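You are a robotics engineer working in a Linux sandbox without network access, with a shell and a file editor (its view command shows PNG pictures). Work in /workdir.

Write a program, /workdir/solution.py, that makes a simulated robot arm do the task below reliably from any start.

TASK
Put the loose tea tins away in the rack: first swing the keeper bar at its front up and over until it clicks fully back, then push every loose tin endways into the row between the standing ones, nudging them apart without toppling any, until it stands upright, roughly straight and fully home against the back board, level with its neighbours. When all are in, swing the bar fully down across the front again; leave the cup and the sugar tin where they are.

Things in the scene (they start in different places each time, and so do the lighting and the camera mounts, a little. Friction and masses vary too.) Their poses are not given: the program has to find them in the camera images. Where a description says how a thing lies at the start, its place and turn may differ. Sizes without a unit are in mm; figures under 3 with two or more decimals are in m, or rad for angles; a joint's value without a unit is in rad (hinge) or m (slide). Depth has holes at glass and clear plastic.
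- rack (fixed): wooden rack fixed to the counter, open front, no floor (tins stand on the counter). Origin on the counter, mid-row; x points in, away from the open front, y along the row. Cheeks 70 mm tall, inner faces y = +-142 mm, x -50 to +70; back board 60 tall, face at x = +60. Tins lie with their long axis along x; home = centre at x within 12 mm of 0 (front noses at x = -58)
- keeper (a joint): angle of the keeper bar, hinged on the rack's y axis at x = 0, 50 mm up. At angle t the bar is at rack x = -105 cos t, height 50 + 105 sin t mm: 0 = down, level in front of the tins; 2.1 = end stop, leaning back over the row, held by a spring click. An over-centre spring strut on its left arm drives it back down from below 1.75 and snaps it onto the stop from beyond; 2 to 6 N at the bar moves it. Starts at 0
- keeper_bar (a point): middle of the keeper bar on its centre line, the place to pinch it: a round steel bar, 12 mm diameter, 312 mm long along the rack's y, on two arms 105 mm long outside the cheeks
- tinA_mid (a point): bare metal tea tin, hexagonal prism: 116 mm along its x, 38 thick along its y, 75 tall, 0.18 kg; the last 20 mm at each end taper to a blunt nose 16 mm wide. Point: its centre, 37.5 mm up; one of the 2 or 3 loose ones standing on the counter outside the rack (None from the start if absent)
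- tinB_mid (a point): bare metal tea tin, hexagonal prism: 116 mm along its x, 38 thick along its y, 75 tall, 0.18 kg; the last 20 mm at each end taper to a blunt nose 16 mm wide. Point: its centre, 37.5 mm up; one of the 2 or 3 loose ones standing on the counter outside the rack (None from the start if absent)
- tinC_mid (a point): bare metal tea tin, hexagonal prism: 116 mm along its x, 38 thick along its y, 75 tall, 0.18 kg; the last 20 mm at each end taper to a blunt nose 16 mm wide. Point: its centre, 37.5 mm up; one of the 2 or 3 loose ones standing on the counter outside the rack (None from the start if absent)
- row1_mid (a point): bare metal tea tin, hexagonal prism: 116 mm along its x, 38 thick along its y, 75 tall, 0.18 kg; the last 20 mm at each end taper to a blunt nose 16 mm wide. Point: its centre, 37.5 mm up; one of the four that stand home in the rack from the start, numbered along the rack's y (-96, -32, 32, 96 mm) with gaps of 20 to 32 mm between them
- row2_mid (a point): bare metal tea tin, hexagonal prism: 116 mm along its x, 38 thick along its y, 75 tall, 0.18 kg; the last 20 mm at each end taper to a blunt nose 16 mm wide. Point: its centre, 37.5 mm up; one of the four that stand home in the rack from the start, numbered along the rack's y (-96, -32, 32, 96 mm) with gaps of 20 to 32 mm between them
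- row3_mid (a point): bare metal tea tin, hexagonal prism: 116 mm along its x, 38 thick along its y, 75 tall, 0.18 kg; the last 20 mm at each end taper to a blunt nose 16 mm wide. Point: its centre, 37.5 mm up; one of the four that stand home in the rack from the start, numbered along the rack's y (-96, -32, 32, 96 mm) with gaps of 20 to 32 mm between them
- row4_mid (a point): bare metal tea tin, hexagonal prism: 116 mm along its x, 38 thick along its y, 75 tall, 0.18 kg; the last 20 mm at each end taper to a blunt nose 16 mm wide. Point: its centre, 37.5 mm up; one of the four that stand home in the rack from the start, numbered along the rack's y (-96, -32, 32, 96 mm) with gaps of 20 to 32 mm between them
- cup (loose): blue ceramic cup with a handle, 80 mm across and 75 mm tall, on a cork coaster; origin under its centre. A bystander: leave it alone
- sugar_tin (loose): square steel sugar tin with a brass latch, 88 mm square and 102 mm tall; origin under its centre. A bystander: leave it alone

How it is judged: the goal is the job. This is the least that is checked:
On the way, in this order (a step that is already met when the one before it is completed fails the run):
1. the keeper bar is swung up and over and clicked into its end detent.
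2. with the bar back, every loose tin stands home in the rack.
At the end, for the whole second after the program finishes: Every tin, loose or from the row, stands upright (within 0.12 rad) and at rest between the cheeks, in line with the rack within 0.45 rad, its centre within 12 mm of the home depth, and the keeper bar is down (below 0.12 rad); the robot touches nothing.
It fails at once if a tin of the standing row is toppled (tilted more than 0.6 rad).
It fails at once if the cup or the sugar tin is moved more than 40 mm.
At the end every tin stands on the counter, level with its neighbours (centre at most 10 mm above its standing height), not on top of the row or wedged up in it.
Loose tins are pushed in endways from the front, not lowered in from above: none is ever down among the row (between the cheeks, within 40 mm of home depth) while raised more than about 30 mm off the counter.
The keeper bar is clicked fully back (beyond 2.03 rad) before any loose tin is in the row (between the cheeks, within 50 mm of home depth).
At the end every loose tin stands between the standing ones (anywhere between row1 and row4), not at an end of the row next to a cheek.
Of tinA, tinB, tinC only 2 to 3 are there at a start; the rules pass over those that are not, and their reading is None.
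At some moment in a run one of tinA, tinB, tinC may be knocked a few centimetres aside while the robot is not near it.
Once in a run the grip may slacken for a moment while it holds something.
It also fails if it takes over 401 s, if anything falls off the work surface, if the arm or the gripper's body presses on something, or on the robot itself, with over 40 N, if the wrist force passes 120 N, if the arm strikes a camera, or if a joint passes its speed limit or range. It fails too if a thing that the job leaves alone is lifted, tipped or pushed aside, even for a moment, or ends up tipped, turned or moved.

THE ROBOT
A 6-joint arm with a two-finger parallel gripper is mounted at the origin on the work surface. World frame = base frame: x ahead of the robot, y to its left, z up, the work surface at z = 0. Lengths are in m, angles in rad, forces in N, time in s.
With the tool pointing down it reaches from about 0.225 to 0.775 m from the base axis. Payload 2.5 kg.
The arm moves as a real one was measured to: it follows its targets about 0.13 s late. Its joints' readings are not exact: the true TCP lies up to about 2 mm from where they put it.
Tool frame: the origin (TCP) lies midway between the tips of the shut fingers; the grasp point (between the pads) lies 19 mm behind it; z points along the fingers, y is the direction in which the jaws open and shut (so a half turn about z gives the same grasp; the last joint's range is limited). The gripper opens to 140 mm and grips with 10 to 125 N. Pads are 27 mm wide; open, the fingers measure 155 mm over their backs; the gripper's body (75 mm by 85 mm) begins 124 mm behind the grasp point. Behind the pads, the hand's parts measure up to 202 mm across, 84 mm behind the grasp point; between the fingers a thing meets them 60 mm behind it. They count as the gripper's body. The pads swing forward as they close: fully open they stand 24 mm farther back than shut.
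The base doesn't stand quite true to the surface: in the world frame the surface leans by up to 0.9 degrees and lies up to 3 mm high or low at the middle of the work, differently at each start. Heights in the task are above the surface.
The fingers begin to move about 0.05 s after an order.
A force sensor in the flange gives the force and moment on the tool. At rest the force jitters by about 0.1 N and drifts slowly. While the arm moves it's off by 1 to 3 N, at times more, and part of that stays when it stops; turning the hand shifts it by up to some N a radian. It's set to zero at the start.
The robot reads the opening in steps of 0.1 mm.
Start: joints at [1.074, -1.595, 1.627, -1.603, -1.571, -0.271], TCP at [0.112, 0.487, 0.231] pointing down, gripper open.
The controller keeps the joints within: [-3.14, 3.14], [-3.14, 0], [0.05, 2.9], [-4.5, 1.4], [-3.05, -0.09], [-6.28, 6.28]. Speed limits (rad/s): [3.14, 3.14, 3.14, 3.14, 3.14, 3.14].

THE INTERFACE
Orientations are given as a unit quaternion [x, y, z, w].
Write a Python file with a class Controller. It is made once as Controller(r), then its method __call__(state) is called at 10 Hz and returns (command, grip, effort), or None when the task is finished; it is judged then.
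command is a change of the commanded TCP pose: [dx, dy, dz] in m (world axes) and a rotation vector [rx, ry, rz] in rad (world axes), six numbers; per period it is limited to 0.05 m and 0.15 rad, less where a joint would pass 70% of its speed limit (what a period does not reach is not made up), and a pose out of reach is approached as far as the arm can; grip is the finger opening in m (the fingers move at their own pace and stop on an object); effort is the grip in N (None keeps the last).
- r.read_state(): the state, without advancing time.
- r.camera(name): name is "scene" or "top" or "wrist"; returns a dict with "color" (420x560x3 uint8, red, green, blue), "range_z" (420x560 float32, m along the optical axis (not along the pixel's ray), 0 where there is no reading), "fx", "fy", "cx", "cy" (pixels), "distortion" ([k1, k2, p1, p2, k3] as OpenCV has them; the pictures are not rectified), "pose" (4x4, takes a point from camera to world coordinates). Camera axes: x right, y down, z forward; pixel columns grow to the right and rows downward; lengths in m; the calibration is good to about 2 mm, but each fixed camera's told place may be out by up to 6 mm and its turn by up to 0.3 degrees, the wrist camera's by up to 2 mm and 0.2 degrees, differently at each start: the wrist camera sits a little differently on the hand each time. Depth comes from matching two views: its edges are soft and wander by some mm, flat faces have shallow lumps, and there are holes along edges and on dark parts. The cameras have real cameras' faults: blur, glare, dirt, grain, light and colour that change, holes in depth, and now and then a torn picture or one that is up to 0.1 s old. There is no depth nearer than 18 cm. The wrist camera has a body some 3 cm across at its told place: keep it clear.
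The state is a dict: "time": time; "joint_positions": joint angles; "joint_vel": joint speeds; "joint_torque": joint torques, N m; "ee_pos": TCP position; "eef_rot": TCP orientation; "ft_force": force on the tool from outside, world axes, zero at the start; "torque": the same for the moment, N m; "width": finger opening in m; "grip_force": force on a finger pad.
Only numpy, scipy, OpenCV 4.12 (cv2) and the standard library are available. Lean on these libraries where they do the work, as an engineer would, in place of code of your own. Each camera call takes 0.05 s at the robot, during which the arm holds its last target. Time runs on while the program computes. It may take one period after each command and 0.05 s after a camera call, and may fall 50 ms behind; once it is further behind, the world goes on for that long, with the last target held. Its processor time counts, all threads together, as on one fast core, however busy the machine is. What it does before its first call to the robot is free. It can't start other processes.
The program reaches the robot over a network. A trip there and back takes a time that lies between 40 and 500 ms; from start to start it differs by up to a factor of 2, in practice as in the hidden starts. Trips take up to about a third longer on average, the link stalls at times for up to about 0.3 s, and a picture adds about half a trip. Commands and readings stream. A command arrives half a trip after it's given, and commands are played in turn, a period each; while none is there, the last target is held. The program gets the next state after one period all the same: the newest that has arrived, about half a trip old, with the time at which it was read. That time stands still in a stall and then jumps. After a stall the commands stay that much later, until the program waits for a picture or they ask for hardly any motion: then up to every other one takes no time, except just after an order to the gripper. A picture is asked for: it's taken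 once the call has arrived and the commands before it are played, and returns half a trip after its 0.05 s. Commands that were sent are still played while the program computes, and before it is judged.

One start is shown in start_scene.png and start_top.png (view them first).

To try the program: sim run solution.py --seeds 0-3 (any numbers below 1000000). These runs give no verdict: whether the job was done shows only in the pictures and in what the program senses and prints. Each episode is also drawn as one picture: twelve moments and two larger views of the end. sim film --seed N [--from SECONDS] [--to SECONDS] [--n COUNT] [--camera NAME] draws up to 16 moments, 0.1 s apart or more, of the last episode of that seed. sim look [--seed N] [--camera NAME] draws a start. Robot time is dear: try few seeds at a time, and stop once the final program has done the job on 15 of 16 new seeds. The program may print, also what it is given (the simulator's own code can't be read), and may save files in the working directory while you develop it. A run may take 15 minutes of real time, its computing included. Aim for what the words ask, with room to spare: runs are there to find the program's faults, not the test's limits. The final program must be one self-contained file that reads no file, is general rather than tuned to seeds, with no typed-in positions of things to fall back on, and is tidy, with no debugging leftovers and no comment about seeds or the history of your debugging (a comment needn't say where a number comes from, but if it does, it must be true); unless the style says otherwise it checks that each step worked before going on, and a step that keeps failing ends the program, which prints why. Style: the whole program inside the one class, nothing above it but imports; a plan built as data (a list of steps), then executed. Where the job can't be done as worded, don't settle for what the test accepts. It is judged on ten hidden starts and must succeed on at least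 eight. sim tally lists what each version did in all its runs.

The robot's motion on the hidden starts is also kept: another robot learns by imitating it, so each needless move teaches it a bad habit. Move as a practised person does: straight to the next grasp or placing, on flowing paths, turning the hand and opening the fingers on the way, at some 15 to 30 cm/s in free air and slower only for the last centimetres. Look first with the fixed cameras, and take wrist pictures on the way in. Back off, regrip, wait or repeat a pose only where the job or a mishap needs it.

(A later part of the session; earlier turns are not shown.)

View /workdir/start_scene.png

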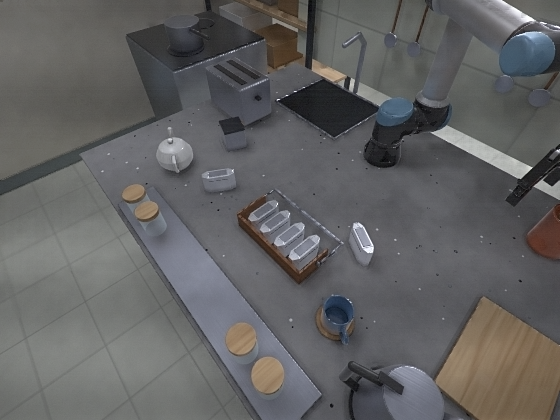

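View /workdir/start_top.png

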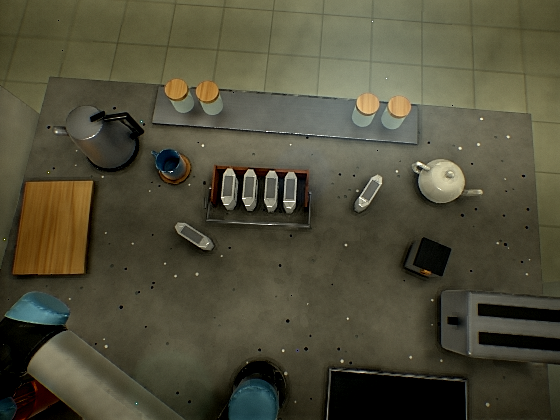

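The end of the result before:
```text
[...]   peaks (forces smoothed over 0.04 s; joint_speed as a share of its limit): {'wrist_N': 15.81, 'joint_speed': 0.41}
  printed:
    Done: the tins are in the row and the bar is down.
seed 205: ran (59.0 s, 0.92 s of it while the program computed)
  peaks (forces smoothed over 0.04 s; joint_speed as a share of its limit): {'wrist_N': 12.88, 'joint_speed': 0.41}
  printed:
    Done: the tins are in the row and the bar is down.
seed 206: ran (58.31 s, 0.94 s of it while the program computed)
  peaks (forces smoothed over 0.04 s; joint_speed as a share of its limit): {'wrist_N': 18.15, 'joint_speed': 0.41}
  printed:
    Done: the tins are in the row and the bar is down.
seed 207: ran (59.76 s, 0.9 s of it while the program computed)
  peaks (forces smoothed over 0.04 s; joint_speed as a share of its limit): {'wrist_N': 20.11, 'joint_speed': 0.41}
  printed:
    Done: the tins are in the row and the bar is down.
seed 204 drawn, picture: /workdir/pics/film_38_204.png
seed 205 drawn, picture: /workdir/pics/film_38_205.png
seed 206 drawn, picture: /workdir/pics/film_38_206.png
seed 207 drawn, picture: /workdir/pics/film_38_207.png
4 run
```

```bash
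cd /workdir; cat > mont.py <<'E'
import cv2,glob,sys,numpy as np,os
rows=[]
for s in sys.argv[1:]:
    I=cv2.imread(max(glob.glob('pics/film_*_%s.png'%s),key=os.path.getmtime))
    a,b=I[0:225,0:300],I[450:675,900:1200]
    a=a[20:,:].copy();b=b[20:,:]
    g=lambda x:cv2.cvtColor(x,cv2.COLOR_BGR2GRAY)
    ov=cv2.resize(np.dstack([g(b),g(b),g(a)])[20:200,40:240],(400,360),interpolation=cv2.INTER_CUBIC)
    T=np.hstack([cv2.resize(I[675:,:600],(480,360))[:230].repeat(1,0) if 0 else cv2.resize(I[675:,:600],(480,360)),ov]);cv2.putText(T,s,(380,340),0,1,(0,0,255),2);rows.append(T)
cv2.imwrite('a.png',np.vstack([np.hstack(rows[i:i+2]) for i in range(0,len(rows),2)]))
E
python3 mont.py 200 201 202 203 204 205 206 207
```

View /workdir/a.png

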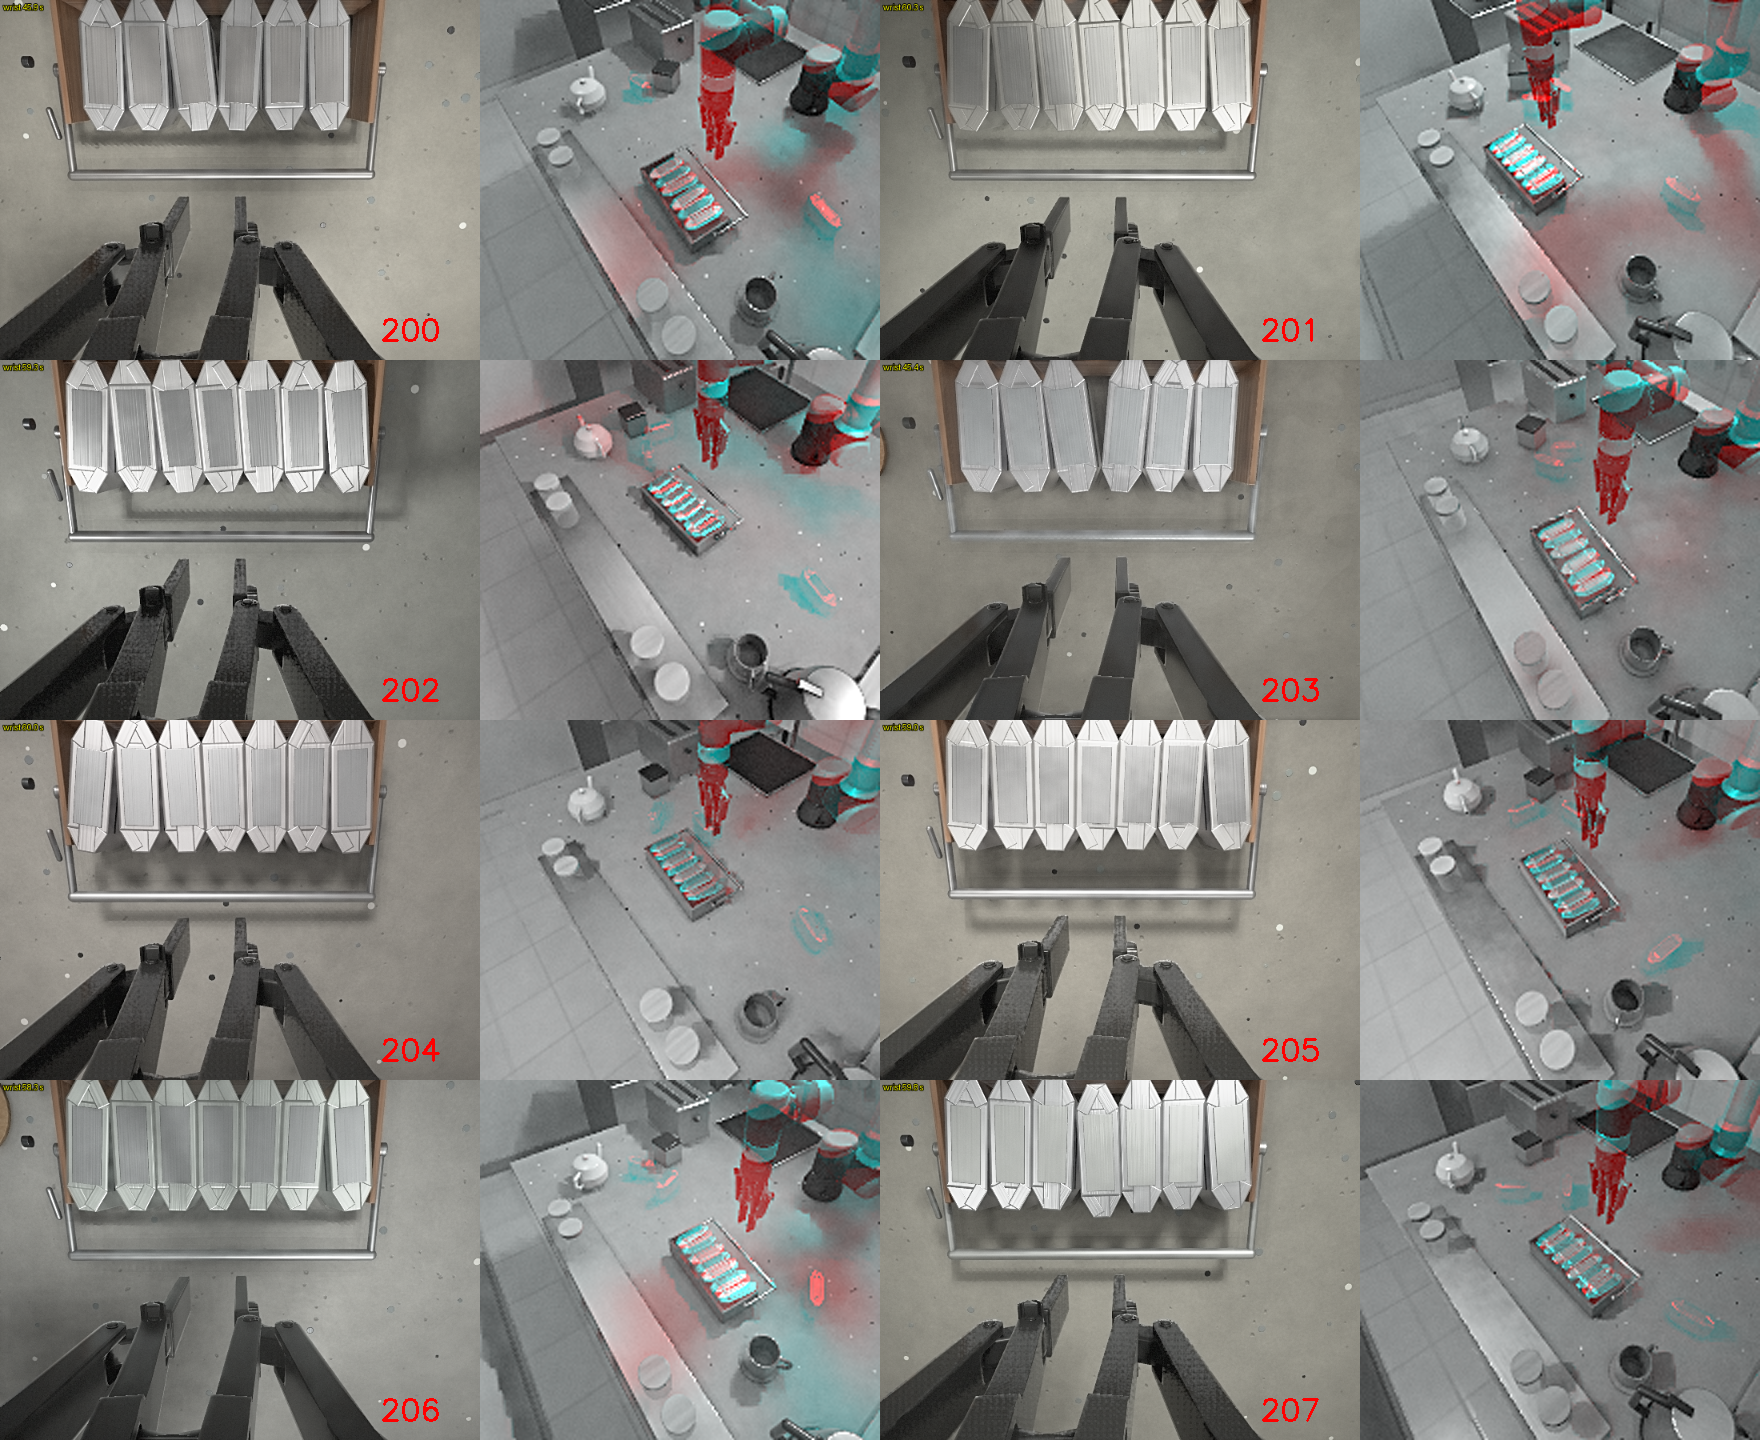

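```bash
cd /workdir; sim run solution.py --seeds 208-211 | grep -v drawn; sim run solution.py --seeds 212-215 | grep -v drawn; sed -i 's/\[20:200,40:240\],(400,360)/[0:205,20:290],(440,360)/' mont.py; python3 mont.py 208 209 210 211 212 213 214 215
```

View /workdir/a.png

```text
seed 208: ran (46.29 s, 0.81 s of it while the program computed)
  peaks (forces smoothed over 0.04 s; joint_speed as a share of its limit): {'wrist_N': 17.53, 'joint_speed': 0.41}
  printed:
    Done: the tins are in the row and the bar is down.
seed 209: ran (58.48 s, 0.96 s of it while the program computed)
  peaks (forces smoothed over 0.04 s; joint_speed as a share of its limit): {'wrist_N': 17.77, 'joint_speed': 0.41}
  printed:
    Done: the tins are in the row and the bar is down.
seed 210: ran (45.54 s, 0.77 s of it while the program computed)
  peaks (forces smoothed over 0.04 s; joint_speed as a share of its limit): {'wrist_N': 19.66, 'joint_speed': 0.41}
  printed:
    Done: the tins are in the row and the bar is down.
seed 211: ran (45.87 s, 0.7 s of it while the program computed)
  peaks (forces smoothed over 0.04 s; joint_speed as a share of its limit): {'wrist_N': 9.92, 'joint_speed': 0.41}
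  printed:
    Done: the tins are in the row and the bar is down.
4 run
seed 212: ran (69.6 s, 1.01 s of it while the program computed)
  peaks (forces smoothed over 0.04 s; joint_speed as a share of its limit): {'wrist_N': 31.03, 'joint_speed': 0.41}
  printed:
    Try 1 to put tin 3 into the row failed at 29.7 s: the hand met more than 28 N
    Done: the tins are in the row and the bar is down.
seed 213: ran (56.74 s, 0.95 s of it while the program computed)
  peaks (forces smoothed over 0.04 s; joint_speed as a share of its limit): {'wrist_N': 17.19, 'joint_speed': 0.41}
  printed:
    Done: the tins are in the row and the bar is down.
seed 214: ran (49.01 s, 0.72 s of it while the program computed)
  peaks (forces smoothed over 0.04 s; joint_speed as a share of its limit): {'wrist_N': 14.29, 'joint_speed': 0.41}
  printed:
    Done: the tins are in the row and the bar is down.
seed 215: ran (44.47 s, 0.71 s of it while the program computed)
  peaks (forces smoothed over 0.04 s; joint_speed as a share of its limit): {'wrist_N': 14.42, 'joint_speed': 0.41}
  printed:
    Done: the tins are in the row and the bar is down.
4 run
```

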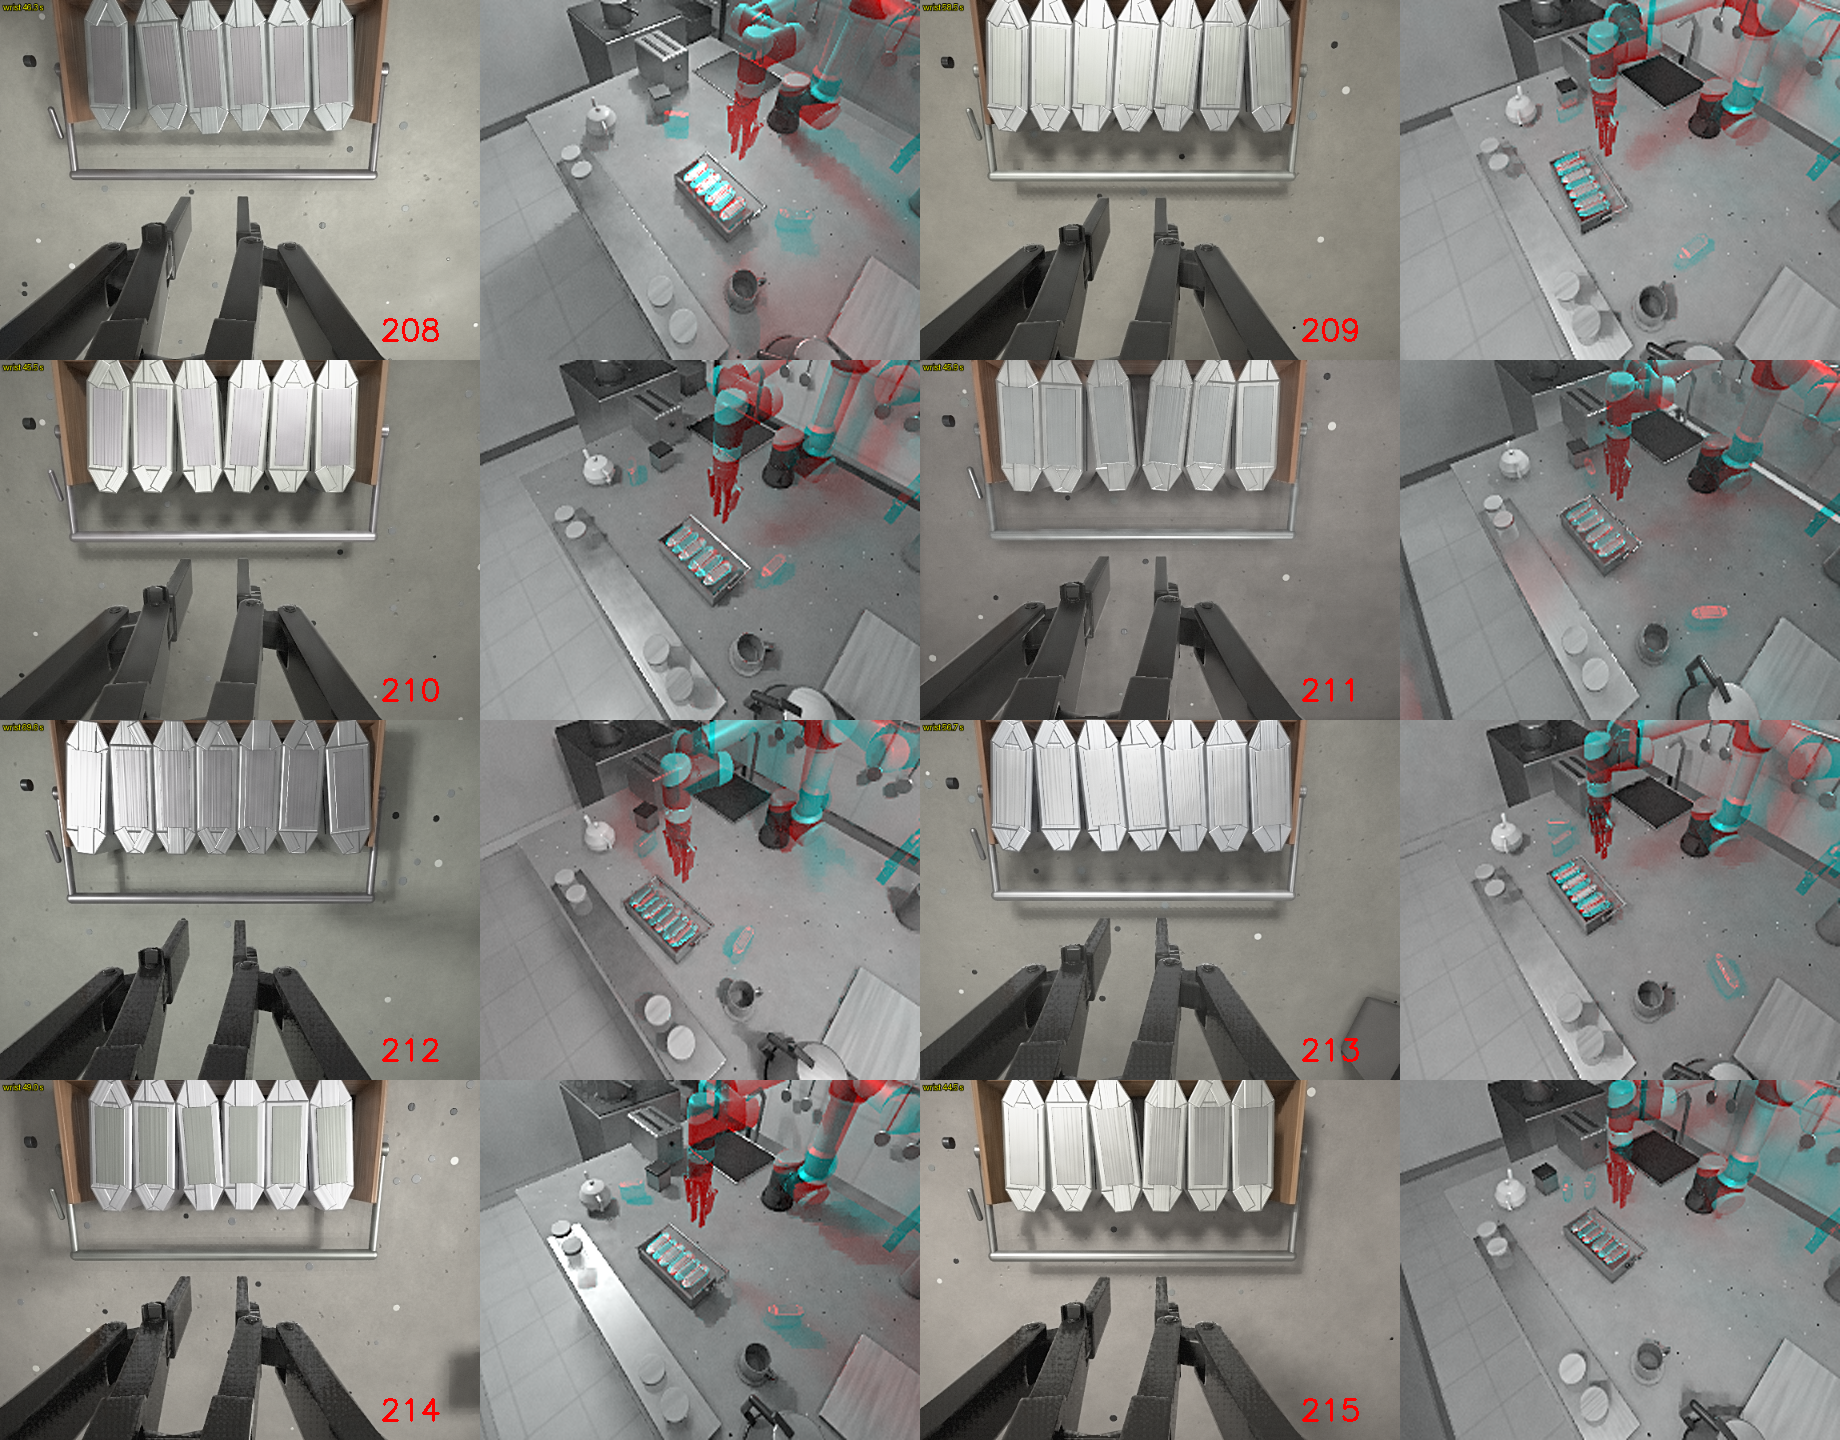

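```bash
cd /workdir; sim film --seed 212 --from 27.6 --to 30.6 --n 16 --camera wrist; cp pics/$(ls -t pics | head -1) b.png; python3 - <<'E'
import cv2,glob,numpy as np
T=[cv2.imread(glob.glob('pics/film_*_%d.png'%s)[0])[675:,600:] for s in(200,203,208,210,211,214,215,212)]
cv2.imwrite('a.png',np.vstack([np.hstack(T[:4]),np.hstack(T[4:])]))
E
sim tally | tail -8
```

View /workdir/b.png

View /workdir/a.png

```text
picture: /workdir/pics/part_3_212.png
version 4, dev.py: 2 runs, on seeds 0-1; peak wrist force 33 N, highest fall 0 mm, largest shift of a thing to be left alone 0 mm
version 5, dev.py: 4 runs, on seeds 4-7; peak wrist force 12 N, highest fall 0 mm, largest shift of a thing to be left alone 0 mm
version 6, devf.py: 2 runs, on seeds 8-9; peak wrist force 121 N, highest fall 5 mm, largest shift of a thing to be left alone 0 mm
version 7, devf.py: 1 runs, on seeds 8; peak wrist force 66 N, highest fall 3 mm, largest shift of a thing to be left alone 0 mm
version 8, dev.py: 4 runs, on seeds 10-13; peak wrist force 29 N, highest fall 0 mm, largest shift of a thing to be left alone 0 mm
version 9, solution.py: 4 runs, on seeds 100-103; peak wrist force 19 N, highest fall 0 mm, largest shift of a thing to be left alone 0 mm
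version 10, dev.py: 1 runs, on seeds 101; peak wrist force 14 N, highest fall 0 mm, largest shift of a thing to be left alone 0 mm
version 11, solution.py as it stands: 16 runs, on seeds 200-215; peak wrist force 31 N, highest fall 0 mm, largest shift of a thing to be left alone 0 mm
```

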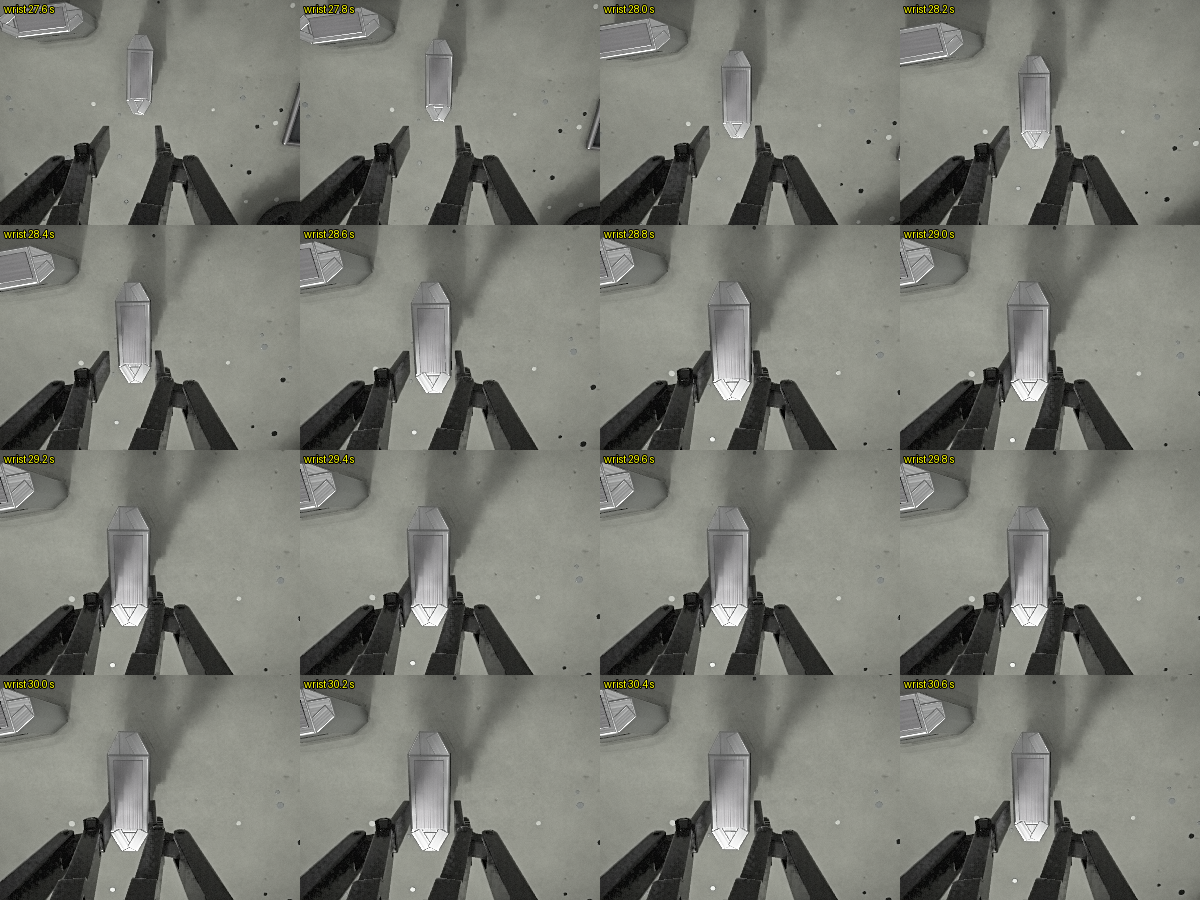

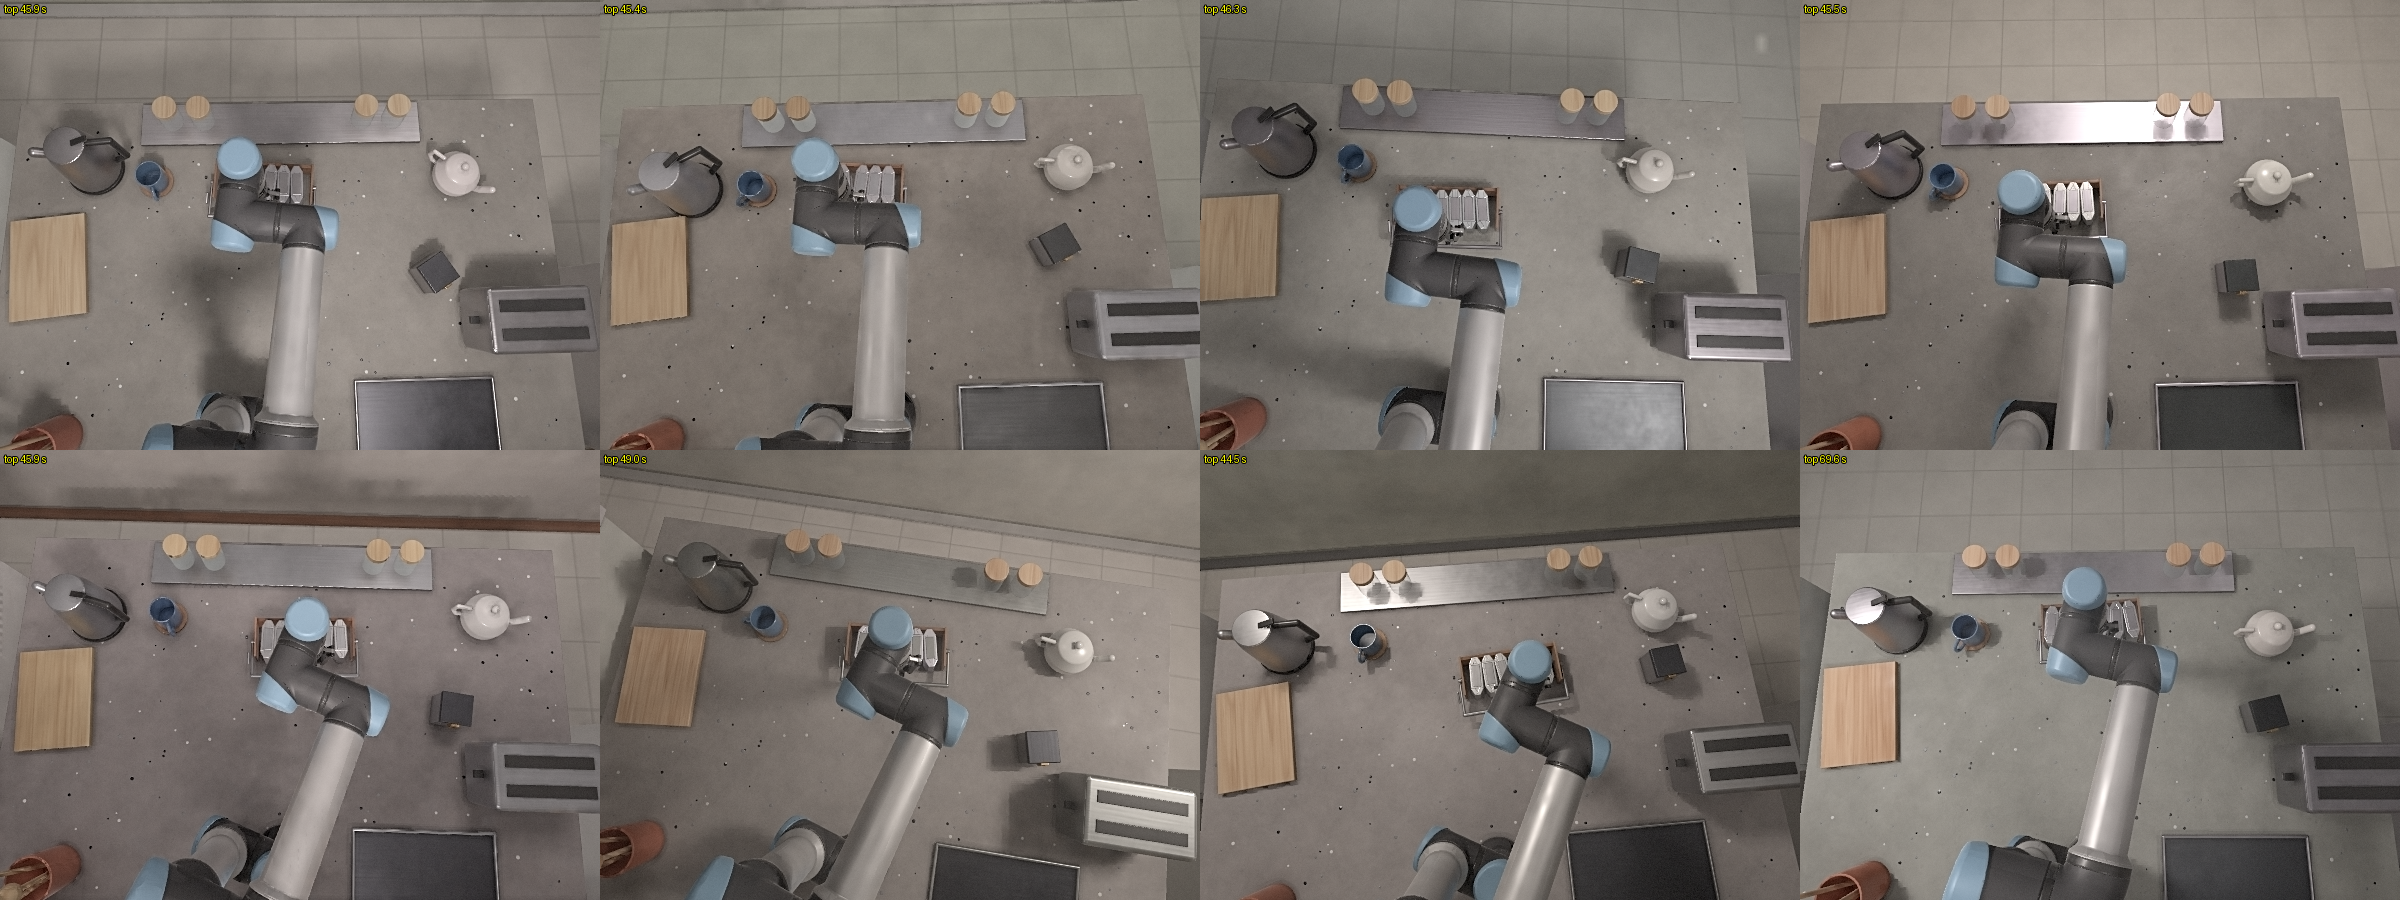

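```bash
cd /workdir; rm -rf data __pycache__ a.png b.png out.txt cap*.py dev*.py faults.py lg.py mont.py ov.py p1.py sl.py t1.py t2.py v*.py; ls; sim tally | tail -1
```

```text
pics
solution.py
start_scene.png
start_top.png
version 11, solution.py as it stands: 16 runs, on seeds 200-215; peak wrist force 31 N, highest fall 0 mm, largest shift of a thing to be left alone 0 mm
```

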